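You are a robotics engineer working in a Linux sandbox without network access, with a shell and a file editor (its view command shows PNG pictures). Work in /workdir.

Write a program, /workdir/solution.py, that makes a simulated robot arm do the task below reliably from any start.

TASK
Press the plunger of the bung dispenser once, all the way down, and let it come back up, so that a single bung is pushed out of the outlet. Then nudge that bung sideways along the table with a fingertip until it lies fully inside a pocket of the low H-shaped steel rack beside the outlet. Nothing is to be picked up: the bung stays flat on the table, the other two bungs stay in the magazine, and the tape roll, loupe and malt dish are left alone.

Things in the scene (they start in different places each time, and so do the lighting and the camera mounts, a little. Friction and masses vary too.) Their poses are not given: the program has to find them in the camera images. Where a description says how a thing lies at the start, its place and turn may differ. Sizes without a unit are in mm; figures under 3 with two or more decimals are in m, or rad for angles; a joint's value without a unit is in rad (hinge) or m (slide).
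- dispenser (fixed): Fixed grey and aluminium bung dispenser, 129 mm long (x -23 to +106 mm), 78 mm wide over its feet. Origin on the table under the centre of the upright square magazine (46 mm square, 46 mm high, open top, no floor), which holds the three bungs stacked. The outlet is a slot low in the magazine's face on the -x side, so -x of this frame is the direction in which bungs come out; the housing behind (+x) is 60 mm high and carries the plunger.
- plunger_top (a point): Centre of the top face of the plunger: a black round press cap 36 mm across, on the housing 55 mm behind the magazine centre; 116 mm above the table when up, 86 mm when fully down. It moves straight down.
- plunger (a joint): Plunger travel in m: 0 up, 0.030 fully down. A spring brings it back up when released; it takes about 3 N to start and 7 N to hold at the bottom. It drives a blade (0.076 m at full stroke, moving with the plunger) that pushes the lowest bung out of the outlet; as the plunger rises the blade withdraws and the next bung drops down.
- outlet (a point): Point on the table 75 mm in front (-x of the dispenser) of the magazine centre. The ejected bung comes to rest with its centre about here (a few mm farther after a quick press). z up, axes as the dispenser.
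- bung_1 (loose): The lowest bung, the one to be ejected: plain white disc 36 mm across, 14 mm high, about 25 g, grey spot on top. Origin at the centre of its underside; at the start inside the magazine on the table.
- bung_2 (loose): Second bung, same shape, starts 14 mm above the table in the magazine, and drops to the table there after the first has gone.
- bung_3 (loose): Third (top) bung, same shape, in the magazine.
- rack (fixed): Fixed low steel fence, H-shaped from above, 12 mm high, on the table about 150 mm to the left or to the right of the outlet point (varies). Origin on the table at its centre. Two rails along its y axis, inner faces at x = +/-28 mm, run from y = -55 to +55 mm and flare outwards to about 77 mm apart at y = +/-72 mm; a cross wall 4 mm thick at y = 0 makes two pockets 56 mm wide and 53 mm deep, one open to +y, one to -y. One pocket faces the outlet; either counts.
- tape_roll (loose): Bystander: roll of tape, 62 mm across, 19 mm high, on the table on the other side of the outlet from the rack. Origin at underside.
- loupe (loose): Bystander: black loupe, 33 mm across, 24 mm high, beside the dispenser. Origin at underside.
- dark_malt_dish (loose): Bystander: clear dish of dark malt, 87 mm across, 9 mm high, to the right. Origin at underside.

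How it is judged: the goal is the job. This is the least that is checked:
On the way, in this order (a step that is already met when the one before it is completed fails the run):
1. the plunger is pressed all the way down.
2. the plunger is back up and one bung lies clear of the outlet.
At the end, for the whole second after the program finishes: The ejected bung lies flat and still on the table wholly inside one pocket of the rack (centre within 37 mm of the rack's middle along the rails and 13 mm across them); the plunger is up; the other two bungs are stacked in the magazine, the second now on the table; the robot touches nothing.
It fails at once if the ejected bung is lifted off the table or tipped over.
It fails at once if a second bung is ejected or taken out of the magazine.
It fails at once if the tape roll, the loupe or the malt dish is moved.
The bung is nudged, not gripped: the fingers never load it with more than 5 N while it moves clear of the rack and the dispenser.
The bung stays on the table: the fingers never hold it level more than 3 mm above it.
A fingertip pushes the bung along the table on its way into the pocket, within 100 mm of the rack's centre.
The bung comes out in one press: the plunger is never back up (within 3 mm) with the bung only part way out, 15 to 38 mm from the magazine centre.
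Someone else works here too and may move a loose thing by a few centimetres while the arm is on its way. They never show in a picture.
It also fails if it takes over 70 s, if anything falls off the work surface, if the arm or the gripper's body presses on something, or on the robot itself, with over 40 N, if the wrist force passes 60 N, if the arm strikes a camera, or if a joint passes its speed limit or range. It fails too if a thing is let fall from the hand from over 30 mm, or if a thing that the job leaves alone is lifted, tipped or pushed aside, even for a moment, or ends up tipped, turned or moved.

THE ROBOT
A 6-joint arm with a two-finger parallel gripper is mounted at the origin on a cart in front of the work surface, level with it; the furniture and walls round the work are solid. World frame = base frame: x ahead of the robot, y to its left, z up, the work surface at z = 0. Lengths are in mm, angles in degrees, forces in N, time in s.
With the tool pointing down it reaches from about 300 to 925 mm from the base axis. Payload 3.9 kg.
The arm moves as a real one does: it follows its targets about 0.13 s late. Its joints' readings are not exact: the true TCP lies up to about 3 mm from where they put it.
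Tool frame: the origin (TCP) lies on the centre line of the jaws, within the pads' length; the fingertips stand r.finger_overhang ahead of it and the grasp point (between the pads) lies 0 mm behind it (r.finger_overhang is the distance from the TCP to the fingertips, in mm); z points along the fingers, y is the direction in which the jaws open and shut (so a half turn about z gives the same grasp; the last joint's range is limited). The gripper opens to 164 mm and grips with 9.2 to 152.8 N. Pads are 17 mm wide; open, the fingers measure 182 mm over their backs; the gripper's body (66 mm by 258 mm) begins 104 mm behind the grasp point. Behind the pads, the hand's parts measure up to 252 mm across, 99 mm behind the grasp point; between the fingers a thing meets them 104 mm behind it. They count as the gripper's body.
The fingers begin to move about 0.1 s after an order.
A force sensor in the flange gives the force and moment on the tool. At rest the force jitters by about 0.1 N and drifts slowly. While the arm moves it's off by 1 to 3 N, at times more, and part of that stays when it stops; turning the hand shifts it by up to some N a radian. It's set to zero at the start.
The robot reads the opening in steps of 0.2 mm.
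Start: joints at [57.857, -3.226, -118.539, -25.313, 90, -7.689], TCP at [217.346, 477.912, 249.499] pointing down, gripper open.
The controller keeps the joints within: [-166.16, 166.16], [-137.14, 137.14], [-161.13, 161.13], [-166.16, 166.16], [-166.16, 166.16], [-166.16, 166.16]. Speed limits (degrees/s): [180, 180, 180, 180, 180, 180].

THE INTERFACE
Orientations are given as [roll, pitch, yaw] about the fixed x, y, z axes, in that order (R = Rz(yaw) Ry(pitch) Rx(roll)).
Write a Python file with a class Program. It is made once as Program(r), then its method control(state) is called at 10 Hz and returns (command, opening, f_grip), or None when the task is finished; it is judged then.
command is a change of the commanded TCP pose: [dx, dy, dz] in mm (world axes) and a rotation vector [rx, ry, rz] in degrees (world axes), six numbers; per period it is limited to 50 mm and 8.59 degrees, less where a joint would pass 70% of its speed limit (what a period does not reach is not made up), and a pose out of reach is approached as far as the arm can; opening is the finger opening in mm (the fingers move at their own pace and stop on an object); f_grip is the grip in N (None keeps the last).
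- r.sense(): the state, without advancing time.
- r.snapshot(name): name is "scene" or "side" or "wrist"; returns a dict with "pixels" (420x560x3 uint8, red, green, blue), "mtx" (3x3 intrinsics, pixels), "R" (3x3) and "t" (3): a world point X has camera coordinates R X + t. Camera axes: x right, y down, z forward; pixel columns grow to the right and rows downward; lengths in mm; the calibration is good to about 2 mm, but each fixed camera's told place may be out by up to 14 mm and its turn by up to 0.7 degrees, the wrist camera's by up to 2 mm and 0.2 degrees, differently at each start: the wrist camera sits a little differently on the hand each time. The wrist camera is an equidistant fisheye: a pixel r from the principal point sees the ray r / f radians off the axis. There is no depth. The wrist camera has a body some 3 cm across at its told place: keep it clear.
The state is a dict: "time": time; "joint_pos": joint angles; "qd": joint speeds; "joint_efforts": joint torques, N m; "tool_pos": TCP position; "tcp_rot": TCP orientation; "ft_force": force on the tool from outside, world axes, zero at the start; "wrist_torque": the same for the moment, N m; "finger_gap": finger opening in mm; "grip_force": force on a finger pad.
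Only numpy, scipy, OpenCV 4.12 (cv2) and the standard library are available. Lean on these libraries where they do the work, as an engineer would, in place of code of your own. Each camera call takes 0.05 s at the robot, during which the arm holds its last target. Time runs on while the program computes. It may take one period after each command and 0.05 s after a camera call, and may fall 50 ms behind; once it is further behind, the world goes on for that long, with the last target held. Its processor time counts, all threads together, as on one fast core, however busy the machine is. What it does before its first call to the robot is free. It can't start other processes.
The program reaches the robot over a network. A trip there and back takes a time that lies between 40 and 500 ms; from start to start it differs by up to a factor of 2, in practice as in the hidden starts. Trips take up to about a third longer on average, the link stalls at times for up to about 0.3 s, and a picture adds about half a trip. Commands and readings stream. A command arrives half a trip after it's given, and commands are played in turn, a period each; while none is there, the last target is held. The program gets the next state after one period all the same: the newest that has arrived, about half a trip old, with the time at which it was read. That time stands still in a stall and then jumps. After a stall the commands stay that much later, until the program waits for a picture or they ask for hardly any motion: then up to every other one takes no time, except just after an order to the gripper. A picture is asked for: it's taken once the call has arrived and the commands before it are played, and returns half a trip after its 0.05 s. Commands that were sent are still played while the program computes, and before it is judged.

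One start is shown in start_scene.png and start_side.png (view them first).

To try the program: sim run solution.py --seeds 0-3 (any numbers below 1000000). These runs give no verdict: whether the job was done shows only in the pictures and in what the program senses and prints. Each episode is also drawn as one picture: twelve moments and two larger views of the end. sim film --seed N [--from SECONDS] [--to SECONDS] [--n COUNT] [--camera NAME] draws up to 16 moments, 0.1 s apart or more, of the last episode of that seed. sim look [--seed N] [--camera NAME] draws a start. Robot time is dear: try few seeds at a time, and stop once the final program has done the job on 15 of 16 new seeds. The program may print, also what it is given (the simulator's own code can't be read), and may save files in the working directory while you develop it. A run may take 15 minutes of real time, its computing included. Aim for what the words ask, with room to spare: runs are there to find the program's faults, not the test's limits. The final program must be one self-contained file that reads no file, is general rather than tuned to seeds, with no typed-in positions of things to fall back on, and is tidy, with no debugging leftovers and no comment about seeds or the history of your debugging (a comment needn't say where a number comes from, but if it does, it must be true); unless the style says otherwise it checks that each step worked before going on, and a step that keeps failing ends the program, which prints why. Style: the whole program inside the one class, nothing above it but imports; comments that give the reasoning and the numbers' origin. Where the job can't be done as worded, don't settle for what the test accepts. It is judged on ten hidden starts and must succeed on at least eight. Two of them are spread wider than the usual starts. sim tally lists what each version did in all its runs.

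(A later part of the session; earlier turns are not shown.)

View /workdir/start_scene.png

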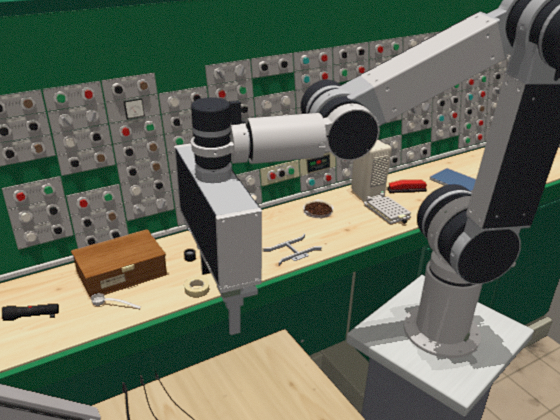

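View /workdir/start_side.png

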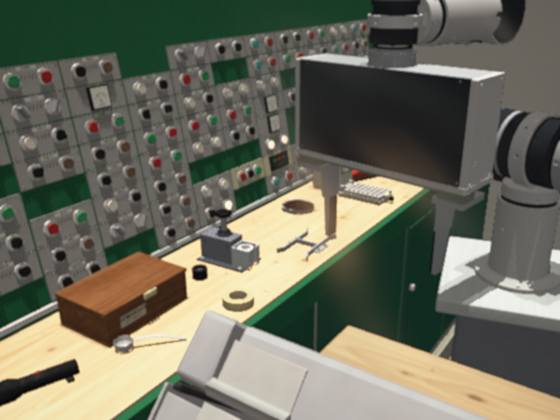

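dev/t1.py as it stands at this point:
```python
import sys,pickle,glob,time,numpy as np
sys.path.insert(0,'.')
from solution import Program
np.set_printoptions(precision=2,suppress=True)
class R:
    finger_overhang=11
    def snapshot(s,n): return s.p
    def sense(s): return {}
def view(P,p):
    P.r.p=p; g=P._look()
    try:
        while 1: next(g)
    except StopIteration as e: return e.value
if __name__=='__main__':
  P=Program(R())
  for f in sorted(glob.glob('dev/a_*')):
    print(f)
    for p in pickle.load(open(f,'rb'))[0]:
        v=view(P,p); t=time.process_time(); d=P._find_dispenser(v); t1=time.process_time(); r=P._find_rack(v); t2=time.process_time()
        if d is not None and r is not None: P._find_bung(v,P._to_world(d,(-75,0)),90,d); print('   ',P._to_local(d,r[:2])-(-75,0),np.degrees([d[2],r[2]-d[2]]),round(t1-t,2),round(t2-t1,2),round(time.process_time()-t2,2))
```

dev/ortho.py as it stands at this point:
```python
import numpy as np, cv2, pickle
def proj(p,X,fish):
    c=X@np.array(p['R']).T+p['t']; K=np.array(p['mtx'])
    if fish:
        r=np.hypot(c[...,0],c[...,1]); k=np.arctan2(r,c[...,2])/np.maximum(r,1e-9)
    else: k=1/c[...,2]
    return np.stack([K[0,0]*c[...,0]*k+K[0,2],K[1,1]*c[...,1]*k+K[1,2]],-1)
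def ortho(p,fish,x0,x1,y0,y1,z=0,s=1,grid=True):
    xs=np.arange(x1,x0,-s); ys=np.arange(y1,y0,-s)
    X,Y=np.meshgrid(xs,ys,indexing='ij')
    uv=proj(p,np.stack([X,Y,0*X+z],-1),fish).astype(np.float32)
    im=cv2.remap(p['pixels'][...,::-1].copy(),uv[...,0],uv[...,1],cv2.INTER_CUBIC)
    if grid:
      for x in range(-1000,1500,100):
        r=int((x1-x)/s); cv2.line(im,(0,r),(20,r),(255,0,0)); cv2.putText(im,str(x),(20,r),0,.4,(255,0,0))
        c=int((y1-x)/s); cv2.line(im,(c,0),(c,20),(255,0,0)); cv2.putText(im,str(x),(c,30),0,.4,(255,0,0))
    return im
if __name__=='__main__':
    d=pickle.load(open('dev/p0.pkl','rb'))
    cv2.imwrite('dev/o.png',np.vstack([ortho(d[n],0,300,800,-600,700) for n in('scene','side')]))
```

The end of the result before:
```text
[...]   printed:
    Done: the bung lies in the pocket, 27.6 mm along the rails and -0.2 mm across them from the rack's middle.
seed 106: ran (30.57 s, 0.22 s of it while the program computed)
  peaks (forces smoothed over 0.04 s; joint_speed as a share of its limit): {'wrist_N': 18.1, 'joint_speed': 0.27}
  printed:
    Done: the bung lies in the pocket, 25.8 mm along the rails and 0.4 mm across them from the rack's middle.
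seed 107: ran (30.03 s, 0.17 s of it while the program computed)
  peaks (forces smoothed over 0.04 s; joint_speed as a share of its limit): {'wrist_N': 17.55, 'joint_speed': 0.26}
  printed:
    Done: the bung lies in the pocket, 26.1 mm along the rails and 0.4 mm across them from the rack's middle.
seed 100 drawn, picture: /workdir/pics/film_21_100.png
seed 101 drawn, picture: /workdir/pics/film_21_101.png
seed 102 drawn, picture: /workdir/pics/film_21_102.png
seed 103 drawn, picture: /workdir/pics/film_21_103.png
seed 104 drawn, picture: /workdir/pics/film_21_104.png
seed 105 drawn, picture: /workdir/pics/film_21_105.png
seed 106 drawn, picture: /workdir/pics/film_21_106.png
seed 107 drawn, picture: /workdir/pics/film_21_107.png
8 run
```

```bash
cd /workdir; sim run solution.py --seeds 108-115 | grep -v drawn
python3 - <<'E'
import cv2,glob,numpy as np
for k,rng in enumerate([range(100,108),range(108,116)]):
    t=[]
    for s in rng:
        im=cv2.imread(sorted(glob.glob(f'pics/film_*_{s}.png'))[-1])
        a=np.hstack([im[675:935,:600],cv2.resize(im[110:175,380:530],(600,260))[:, :0],im[830:1090,700:1050]]).copy(); cv2.putText(a,str(s),(5,250),0,.8,(0,0,255),2); t.append(a)
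    cv2.imwrite(f'dev/m{k}.png',np.vstack([np.hstack(t[i:i+2]) for i in range(0,8,2)]))
E
```

View /workdir/dev/m0.png

View /workdir/dev/m1.png

```text
seed 108: ran (30.82 s, 0.17 s of it while the program computed)
  peaks (forces smoothed over 0.04 s; joint_speed as a share of its limit): {'wrist_N': 28.93, 'joint_speed': 0.27}
  printed:
    Done: the bung lies in the pocket, 26.1 mm along the rails and 0.3 mm across them from the rack's middle.
seed 109: ran (30.57 s, 0.21 s of it while the program computed)
  peaks (forces smoothed over 0.04 s; joint_speed as a share of its limit): {'wrist_N': 17.53, 'joint_speed': 0.26}
  printed:
    Done: the bung lies in the pocket, 28.0 mm along the rails and -0.1 mm across them from the rack's middle.
seed 110: ran (30.62 s, 0.22 s of it while the program computed)
  peaks (forces smoothed over 0.04 s; joint_speed as a share of its limit): {'wrist_N': 17.48, 'joint_speed': 0.26}
  printed:
    Done: the bung lies in the pocket, 26.2 mm along the rails and 0.7 mm across them from the rack's middle.
seed 111: ran (30.53 s, 0.17 s of it while the program computed)
  peaks (forces smoothed over 0.04 s; joint_speed as a share of its limit): {'wrist_N': 17.52, 'joint_speed': 0.28}
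  printed:
    Done: the bung lies in the pocket, 25.6 mm along the rails and -0.2 mm across them from the rack's middle.
seed 112: ran (30.67 s, 0.24 s of it while the program computed)
  peaks (forces smoothed over 0.04 s; joint_speed as a share of its limit): {'wrist_N': 18.18, 'joint_speed': 0.26}
  printed:
    Done: the bung lies in the pocket, 27.3 mm along the rails and -0.2 mm across them from the rack's middle.
seed 113: ran (30.77 s, 0.24 s of it while the program computed)
  peaks (forces smoothed over 0.04 s; joint_speed as a share of its limit): {'wrist_N': 28.32, 'joint_speed': 0.3}
  printed:
    Done: the bung lies in the pocket, 26.7 mm along the rails and 0.2 mm across them from the rack's middle.
seed 114: ran (29.34 s, 0.25 s of it while the program computed)
  peaks (forces smoothed over 0.04 s; joint_speed as a share of its limit): {'wrist_N': 17.64, 'joint_speed': 0.26}
  printed:
    Done: the bung lies in the pocket, 26.2 mm along the rails and -0.7 mm across them from the rack's middle.
seed 115: ran (30.35 s, 0.27 s of it while the program computed)
  peaks (forces smoothed over 0.04 s; joint_speed as a share of its limit): {'wrist_N': 17.41, 'joint_speed': 0.26}
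  printed:
    Done: the bung lies in the pocket, 26.5 mm along the rails and 0.9 mm across them from the rack's middle.
8 run
```

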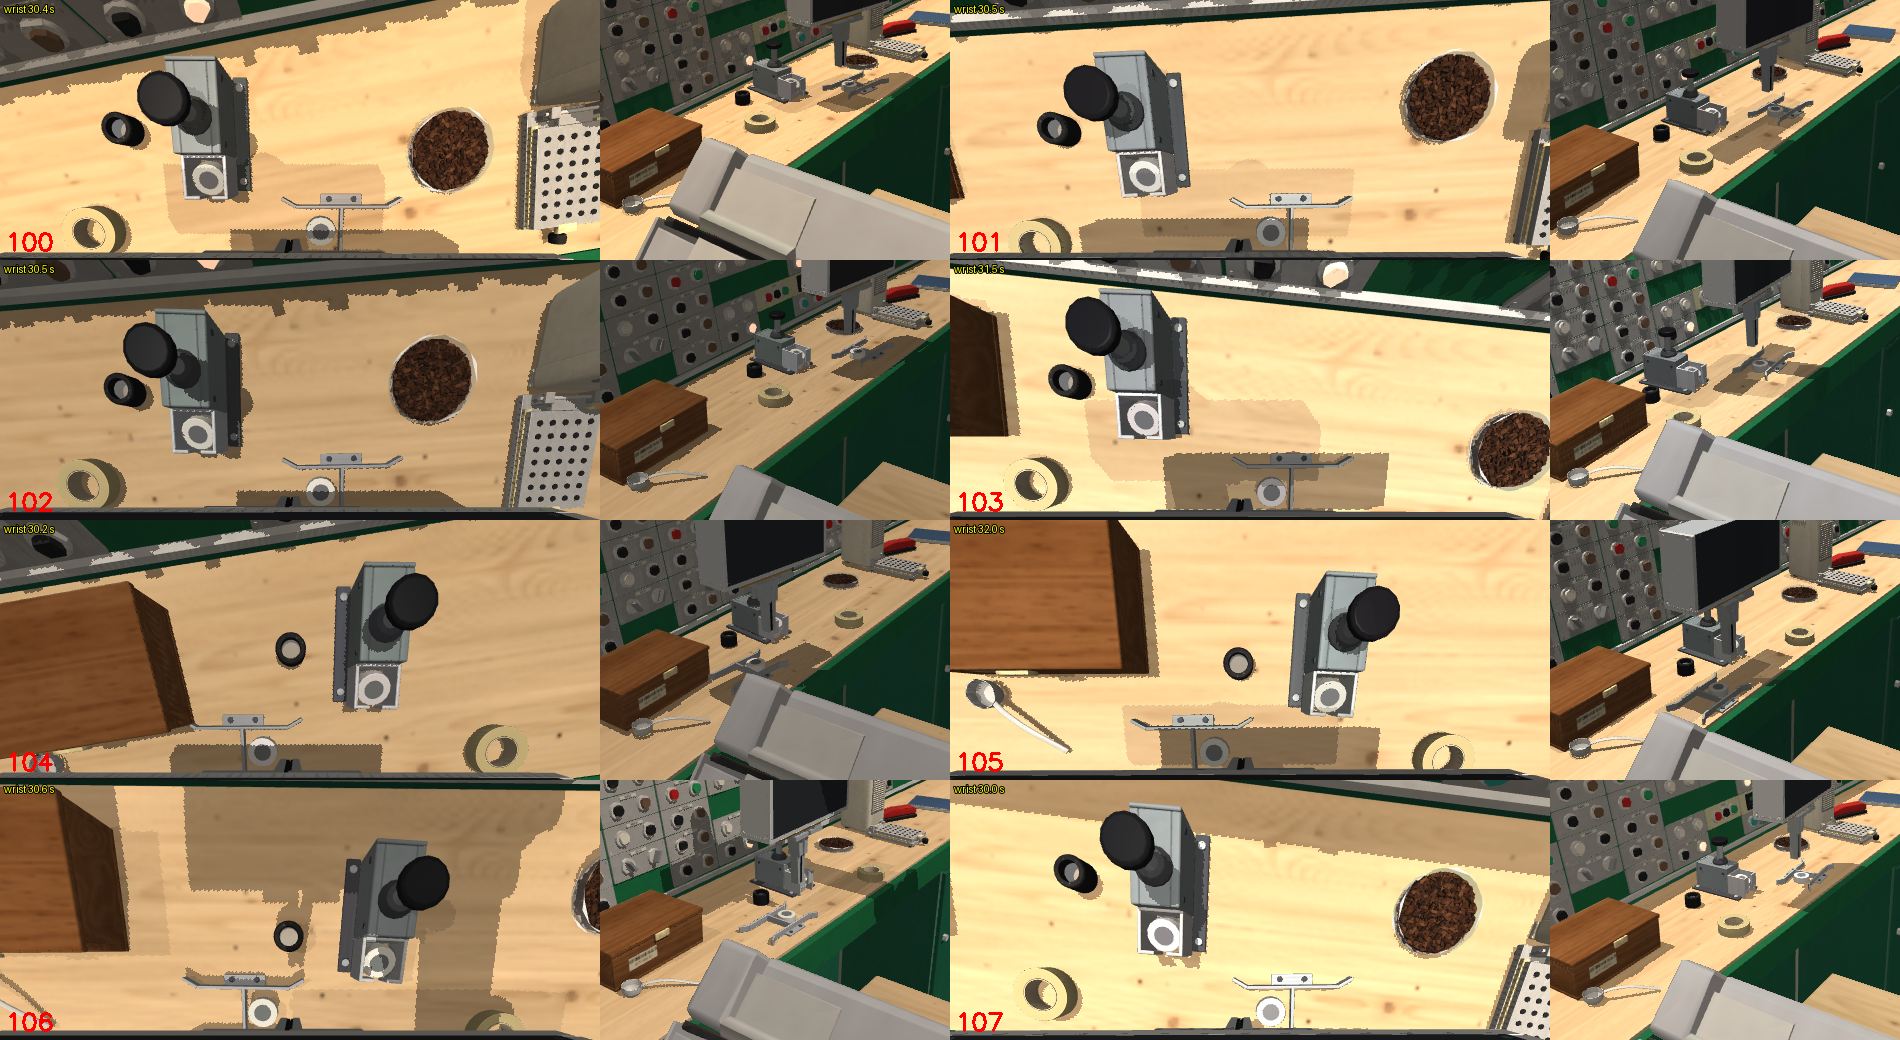

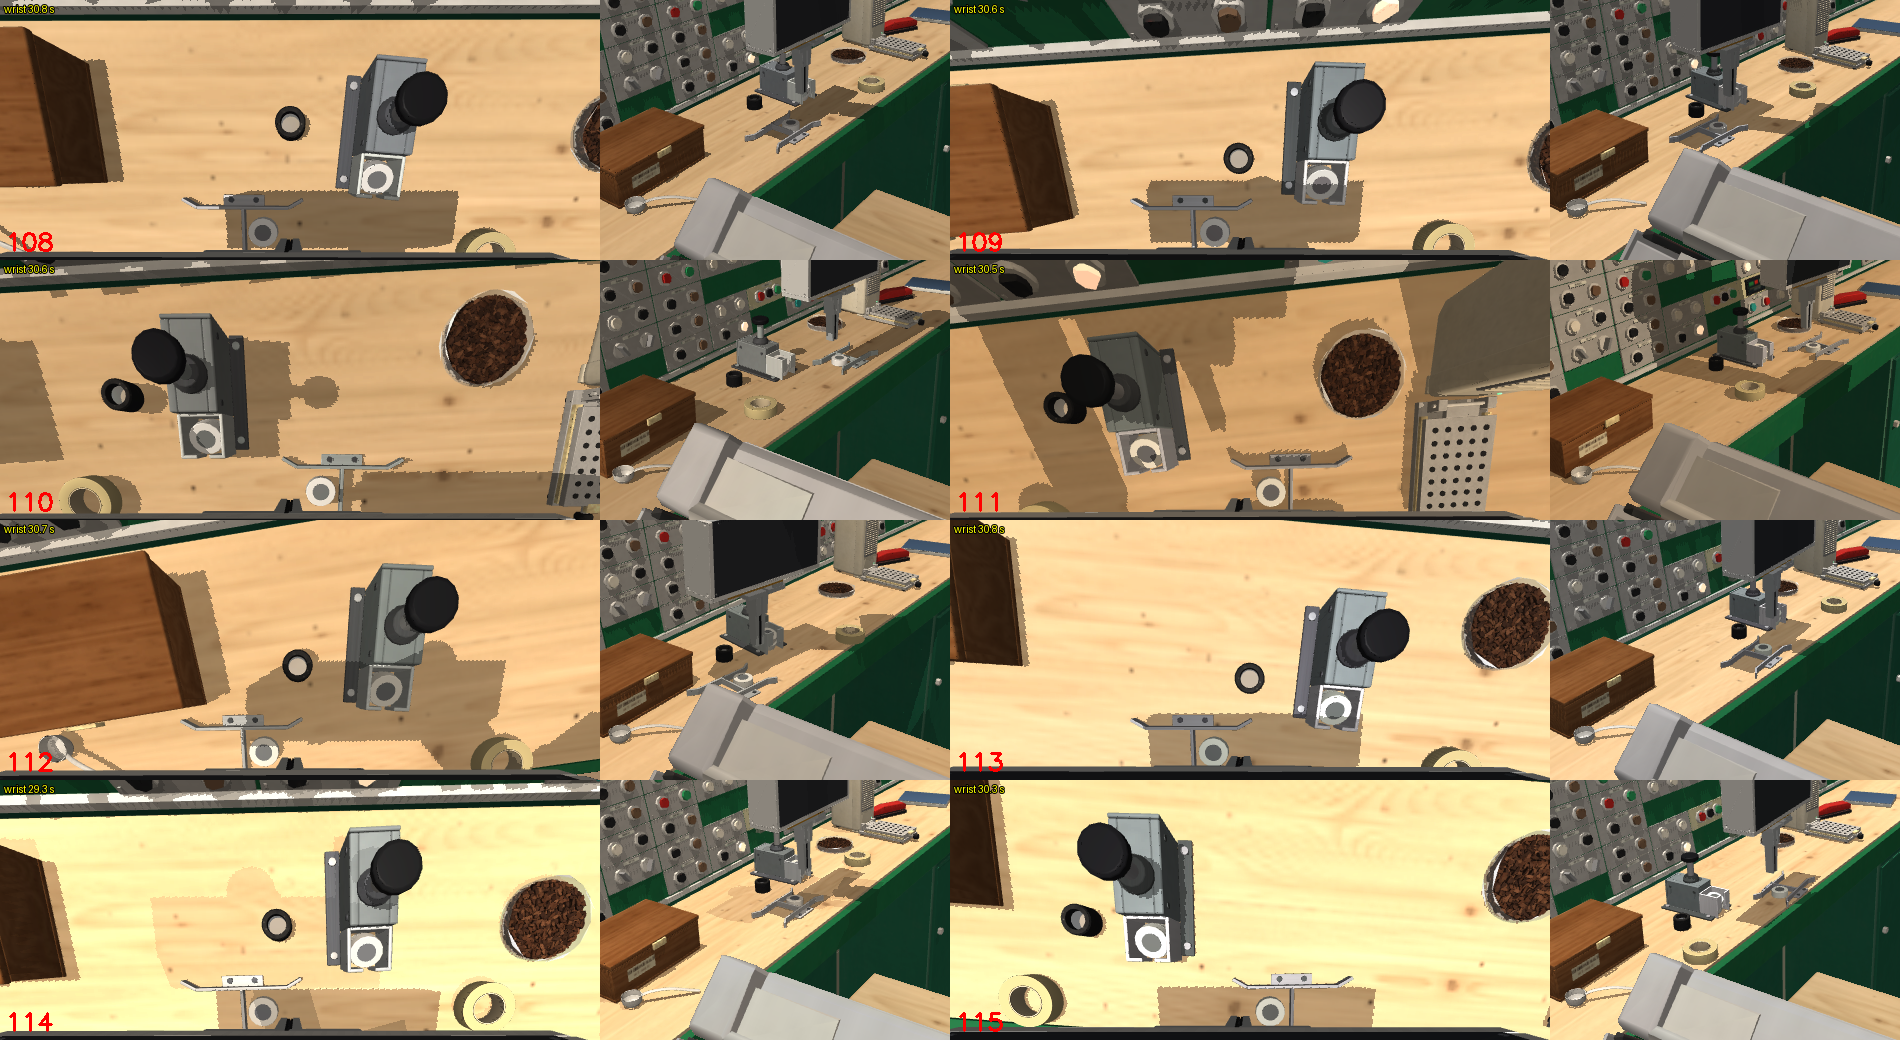

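```bash
cd /workdir; python3 - <<'E'
import sys,pickle,glob,numpy as np,cv2
sys.path.insert(0,'.');sys.path.insert(0,'dev')
from t1 import *
from ortho import ortho
P=Program(R());rows=[]
for f in sorted(glob.glob('dev/r_*')):
    pics,log=pickle.load(open(f,'rb')); d=P._find_dispenser(view(P,pics[0])); v=view(P,pics[-1])
    print({z:round(P._score(v,[("light",.15,P._circle_edge((0,0),10,z))],d),2) for z in(14,28,42)})
    rows.append(np.hstack([ortho(pics[i],1,340,700,-280,330,z=19,s=1.5,grid=False) for i in(0,2,-1)]))
cv2.imwrite('dev/o.png',np.vstack(rows))
E
sim tally; cat solution.py | sed -n 1,290p
```

View /workdir/dev/o.png

```text
{14: -0.15, 28: -0.01, 42: 0.25}
{14: 0.09, 28: 0.62, 42: 0.34}
{14: -0.02, 28: 0.46, 42: 0.33}
{14: 0.01, 28: 0.29, 42: 0.39}
{14: -0.15, 28: 0.29, 42: 0.15}
{14: -0.06, 28: 0.07, 42: 0.15}
version 1, dev/p0.py: 1 runs, on seeds 0; peak wrist force 0 N, highest fall 0 mm, largest shift of a thing to be left alone 0 mm
version 2, dev/p1.py: 6 runs, on seeds 0-5; peak wrist force 4 N, highest fall 0 mm, largest shift of a thing to be left alone 0 mm
version 3, dev/cur.py: 1 runs, on seeds 0; peak wrist force 18 N, highest fall 0 mm, largest shift of a thing to be left alone 0 mm
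version 4, dev/cur.py: 5 runs, on seeds 1-5; peak wrist force 29 N, highest fall 1 mm, largest shift of a thing to be left alone 0 mm
version 5, solution.py as it stands: 16 runs, on seeds 100-115; peak wrist force 29 N, highest fall 1 mm, largest shift of a thing to be left alone 0 mm
import cv2
import numpy as np
from scipy.optimize import minimize
from scipy.spatial.transform import Rotation


class Program:
    """Eject one bung and nudge it into the rack with the shut fingertips.

    Everything is found with the wrist camera (the fixed ones may be 14 mm out).
    The job is a generator, _job, that yields one command per period.
    Units: mm, N, s, radians. A pose on the table is (x, y, heading).
    """

    class Failed(Exception):
        """A step did not work; the message says why."""

    PERIOD = 0.1
    DEADLINE = 63.0  # leaves time for one more stroke and for lifting clear within 70 s
    SEEN = 0.35      # least score of a fitted model; true fits score about 0.7 to 0.9

    # Sizes from the task description.
    BUNG_R, BUNG_H = 18.0, 14.0
    CAP_R, CAP_X, CAP_UP, CAP_DOWN = 18.0, 55.0, 116.0, 86.0
    MAGAZINE_HALF, MAGAZINE_H, OUTLET_X = 23.0, 46.0, -75.0
    FOOT_CENTRE, FOOT_HALF = (41.5, 0.0), (64.5, 39.0)
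    RACK_H = 12.0
    HAND_HALF = (33.0, 129.0)
    # Measured in wrist pictures: the bung's grey spot, and the centre line of
    # a rail (the given inner face plus half of about 3 mm of steel).
    SPOT_R = 10.0
    RAIL = np.array([(40.0, -72.0), (29.5, -55.0), (29.5, 55.0), (40.0, 72.0)])

    # Viewpoints for the fingertips; the first takes in the bench's whole depth
    # and a metre of its length. The bench is turned 15 degrees clockwise in the
    # start pictures: at this yaw the long hand is parallel to the wall behind it.
    VIEWPOINTS = ((455, 55, 300), (490, 150, 330), (440, -80, 330))
    BENCH_YAW = np.radians(-15)

    # Pushing. The shut fingertips are 17 x 18 mm, so each face is 9 mm out.
    TOUCH = BUNG_R + 9.0    # finger axis to bung centre while they touch
    STANDOFF = TOUCH + 8.0  # room to turn the finger (corner 12.4 mm) and for 3 mm of error
    PUSH_Z = 5.0            # low on the bung so that it cannot tip, yet off the table
    HOVER_Z = 35.0          # over the bung, the rack and the bystanders (24 mm at most)
    TRAVEL_Z = 70.0         # over the dispenser's housing (60 mm) as well
    GATE_Y = 78.0           # be on the pocket's axis here, before the flares (72 mm)
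    GOAL_Y = 26.0           # 6 mm short of the cross wall, 11 mm inside the 37 mm limit
    STROKE = 35.0           # farthest push between two pictures

    def __init__(self, r):
        self.r = r
        self.state = None
        self.job = self._job()
        self.tip = None     # commanded fingertip position
        self.yaw = None     # commanded yaw of the hand, which points straight down
        self.table_z = 0.0  # the table's height as the arm reads it
        self.rack_edges = self._rack_edges()
        self.dispenser_edges = self._dispenser_edges()

    def control(self, state):
        self.state = state
        command = next(self.job, None)
        return None if command is None else (list(command), 0.0, 30.0)

    # ---------------------------------------------------------------- the job

    def _job(self):
        self.tip = self._measured_tip()
        self.yaw = np.radians(self.state["tcp_rot"][2])
        try:
            dispenser, rack = yield from self._survey()
            dispenser = yield from self._aim_at_cap(dispenser)
            yield from self._press(dispenser)
            bung, rack = yield from self._check_ejection(dispenser, rack)
            across, along = yield from self._nudge(bung, dispenser, rack)
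            print(f"Done: the bung lies in the pocket, {along:.1f} mm along the rails "
                  f"and {across:.1f} mm across them from the rack's middle.")
        except self.Failed as why:
            print("Stopped:", why)
            yield from self._move(self.tip + (0, 0, 40), speed=60)

    def _survey(self):
        """Find the dispenser and the rack; the rack's +y pocket faces the outlet."""
        for viewpoint in self.VIEWPOINTS:
            yield from self._move(viewpoint, self.BENCH_YAW, speed=250)
            view = yield from self._look()
            dispenser, rack = self._find_dispenser(view), self._find_rack(view)
            if dispenser is None or rack is None:
                continue
            outlet = self._to_local(rack, self._to_world(dispenser, (self.OUTLET_X, 0)))
            if outlet[1] < 0:
                rack[2] += np.pi
            if 80 < np.linalg.norm(outlet) < 250:  # about 150 mm is expected
                return dispenser, rack
        raise self.Failed("the dispenser and the rack were not found from any viewpoint")

    def _aim_at_cap(self, dispenser):
        """Measure again with the fingers over the magazine: the camera is then over the cap."""
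        for height in (45, 90):
            yield from self._move((*dispenser[:2], self.CAP_UP + height), speed=160)
            pose, score = self._fit((yield from self._look()), self.dispenser_edges, dispenser)
            if score > self.SEEN:
                return pose
        raise self.Failed("the plunger cap was not recognised from close by")

    def _press(self, dispenser):
        """One press, down to the plunger's end stop, and a slow release."""
        cap = self._to_world(dispenser, (self.CAP_X, 0))
        yield from self._move((*cap, self.CAP_UP + 10), speed=80)
        zero = yield from self._force_at_rest()
        # The arm's readings may be 3 mm out, so the last 4 mm are felt for. Against the
        # stop the force rises by about 23 N/mm (measured), so 0.5 mm steps add 12 N at
        # most, and 15 N is more than the spring (7 N) plus the sensor's error (3 N).
        yield from self._guarded_move((*cap, self.CAP_DOWN + 4), speed=20, limit=20)
        while (yield from self._force_at_rest())[2] - zero[2] < 15:
            if self.tip[2] < self.CAP_DOWN - 6:
                raise self.Failed("the plunger's end stop was not felt")
            yield from self._move(self.tip - (0, 0, 0.5))
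        self.table_z = self._measured_tip()[2] - self.CAP_DOWN
        yield from self._move((*cap, self.CAP_UP + 8), speed=30)
        yield from self._move((*cap, self.CAP_UP + 25), speed=80)

    def _check_ejection(self, dispenser, rack):
        """See the cap back up and a bung outside; measure the rack again, now nearer."""
        outlet = self._to_world(dispenser, (self.OUTLET_X, 0))
        for height in (45, 90):
            # From here the cap is seen aslant: one left down would show 9 mm off.
            yield from self._move_to_see(outlet, self.CAP_UP + height)
            view = yield from self._look()
            cap_up = self._score(view, self.dispenser_edges[:1], dispenser) > self.SEEN
            bung = self._find_bung(view, outlet, 70, dispenser)
            if cap_up and bung is not None:
                pose, score = self._fit(view, self.rack_edges, rack)
                return bung, (pose if score > self.SEEN else rack)
        raise self.Failed("no bung was seen at the outlet" if bung is None
                          else "the plunger did not come back up")

    def _nudge(self, bung, dispenser, rack):
        """Push in short strokes; returns the bung's last place in the rack's frame.

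        Each move is planned on a new picture of the bung, which corrects drift
        and follows the bung if someone moves it.
        """
        while True:
            across, along = self._to_local(rack, bung)
            # 2 mm and 6 mm inside the limits of 13 mm and 37 mm.
            inside = abs(across) < 11 and abs(along) < self.GOAL_Y + 5
            if inside and self.tip[2] > self.RACK_H:
                return across, along
            if self.state["time"] > self.DEADLINE:
                raise self.Failed("time ran out before the bung was seen in the pocket")
            if inside:  # lift clear, then confirm
                yield from self._move((*self.tip[:2], self.TRAVEL_Z), speed=80)
            else:
                bung = yield from self._advance(bung, *self._plan_stroke(bung, dispenser, rack))
            bung = yield from self._see_bung(bung, dispenser)

    def _advance(self, bung, direction, length, yaw):
        """The next move towards making a stroke; returns where the bung should then be."""
        start = bung - self.STANDOFF * direction
        z = self.table_z + self.PUSH_Z
        if self._can_slide_to(start, bung):
            end = bung + (length - self.TOUCH) * direction
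            yield from self._move((*start, z), yaw, speed=40)
            yield from self._guarded_move((*end, z), speed=30)
            yield from self._move((*(start + length * direction), z), speed=40)
            return bung + length * direction
        # Come down only if a picture from just above shows the bung still in its place.
        if np.linalg.norm((*start, self.HOVER_Z) - self.tip) < 6:
            yield from self._move((*start, self.HOVER_Z), yaw, speed=40)
            yield from self._guarded_move((*start, z), speed=40)
        else:
            yield from self._hop(start, yaw)
        return bung

    def _see_bung(self, expected, dispenser):
        """Where the bung is now; if the hand hides it, draw back for a wider view."""
        bung = self._find_bung((yield from self._look()), expected, 50, dispenser)
        if bung is None:
            yield from self._move((*self.tip[:2], self.CAP_UP + 25), speed=120)
            yield from self._move_to_see(expected, self.tip[2])
            bung = self._find_bung((yield from self._look()), expected, 90, dispenser)
        if bung is None:
            raise self.Failed("the bung was lost from sight")
        return bung

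    # --------------------------------------------------------------- planning

    def _plan_stroke(self, bung, dispenser, rack):
        """Direction, length and hand yaw of the next push.

        A disc leaves a flat face along its normal, so the back of a finger is turned
        square to the push. The straightest direction with room for it is taken.
        """
        here = self._to_local(rack, bung)
        # Go for the goal once near the gate and well within the flares' 20 mm of play.
        lined_up = here[1] < self.GATE_Y + 20 and abs(here[0]) < 14
        aim_y = self.GOAL_Y if lined_up else self.GATE_Y
        way = self._to_world(rack, (0, aim_y)) - bung
        distance = np.linalg.norm(way)
        length = distance / np.ceil(distance / self.STROKE)
        for swerve in sorted(np.radians(np.arange(-70, 71, 5)), key=abs):
            heading = np.arctan2(way[1], way[0]) + swerve
            direction = np.array([np.cos(heading), np.sin(heading)])
            # Use whichever finger keeps the camera on the side towards the wall.
            yaw = self.BENCH_YAW + (heading - self.BENCH_YAW) % np.pi - np.pi / 2
            reach = length if abs(swerve) < 0.01 else min(length, 20.0)
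            if self._has_room(bung, direction, reach, yaw, dispenser, rack):
                return direction, reach, yaw
        raise self.Failed("there is no room for a fingertip behind the bung")

    def _has_room(self, bung, direction, length, yaw, dispenser, rack):
        """Do finger, hand and bung clear the fixed things all through this stroke?"""
        finger = bung + np.linspace(-self.STANDOFF, length - self.TOUCH, 8)[:, None] * direction
        steel = self._to_world(rack, self._rack_lines()[0])
        cap = self._to_world(dispenser, (self.CAP_X, 0))

        def gap(points):
            foot = self._box_distance(self._to_local(dispenser, points) - self.FOOT_CENTRE,
                                      self.FOOT_HALF)
            rails = np.linalg.norm(points[:, None] - steel, axis=2).min(axis=1) - 1.5
            return min(foot.min(), rails.min())

        # With the fingertips at the table the hand's underside is level with the cap.
        hand_gap = self._box_distance(self._to_local((*cap, yaw), finger), self.HAND_HALF).min()
        path = bung + np.linspace(length / 4, length, 4)[:, None] * direction
        # 16 mm is the fingertips' half diagonal plus the arm's 3 mm of error.
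        return (gap(finger) > 16 and hand_gap > self.CAP_R + 8
                and gap(path) > min(self.BUNG_R, gap(bung[None]) - 1))

    def _can_slide_to(self, start, bung):
        """Is the finger down, and so near the start that it gets there without touching?"""
        path = np.linspace(self.tip[:2], start, 6)
        return (self.tip[2] < self.BUNG_H and np.linalg.norm(start - self.tip[:2]) < 22
                and np.linalg.norm(path - bung, axis=1).min() > self.TOUCH + 3.5)

    # ----------------------------------------------------------------- motion

    def _measured_tip(self):
        return np.array(self.state["tool_pos"]) - (0, 0, self.r.finger_overhang)

    def _move(self, tip, yaw=None, speed=100.0):
        """Straight move with eased ends, at a mean speed in mm/s and at most 40 degrees/s."""
        shift = np.asarray(tip, float) - self.tip
        turn = 0.0 if yaw is None else yaw - self.yaw
        duration = max(np.linalg.norm(shift) / speed, abs(np.degrees(turn)) / 40)
        u = np.linspace(0, 1, int(np.ceil(duration / self.PERIOD)) + 1)
        for part in np.diff(3 * u**2 - 2 * u**3):
            self.tip = self.tip + part * shift
            self.yaw += part * turn
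            yield np.r_[part * shift, 0, 0, np.degrees(part * turn)]

    def _guarded_move(self, tip, speed, limit=12.0):
        """A slow move that backs off if it meets something firm.

        The usual limit is well over the sensor's error in motion (3 N) and a bung's drag.
        """
        zero, origin = np.array(self.state["ft_force"]), self.tip
        for command in self._move(tip, speed=speed):
            yield command
            if np.linalg.norm(self.state["ft_force"] - zero) > limit:
                yield from self._move(origin, speed=80)
                raise self.Failed("the finger met something firm")

    def _hop(self, spot, yaw):
        """Go over the low things to stand above a spot."""
        if self.tip[2] < self.TRAVEL_Z:
            yield from self._move((*self.tip[:2], self.TRAVEL_Z), speed=80)
        yield from self._move((*spot, self.tip[2]), yaw, speed=130)
        yield from self._move((*spot, self.HOVER_Z), speed=130)

    def _move_to_see(self, spot, z):
        """Stand 25 mm short of a spot, so that the hand does not hide it from the camera."""
        stand = self._to_world((*spot, self.BENCH_YAW), (-25, 0))
        yield from self._move((*stand, z), self.BENCH_YAW, speed=160)

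    def _come_to_rest(self):
        """Let the arm catch up (it runs 0.13 s late) and take a wrist picture.

        A picture is only taken once all earlier commands are played, so afterwards
        the readings are up to date however slow the link is.
        """
        for _ in range(3):
            yield np.zeros(6)
        picture = self.r.snapshot("wrist")
        self.state = self.r.sense()
        return picture

    def _force_at_rest(self):
        yield from self._come_to_rest()
```

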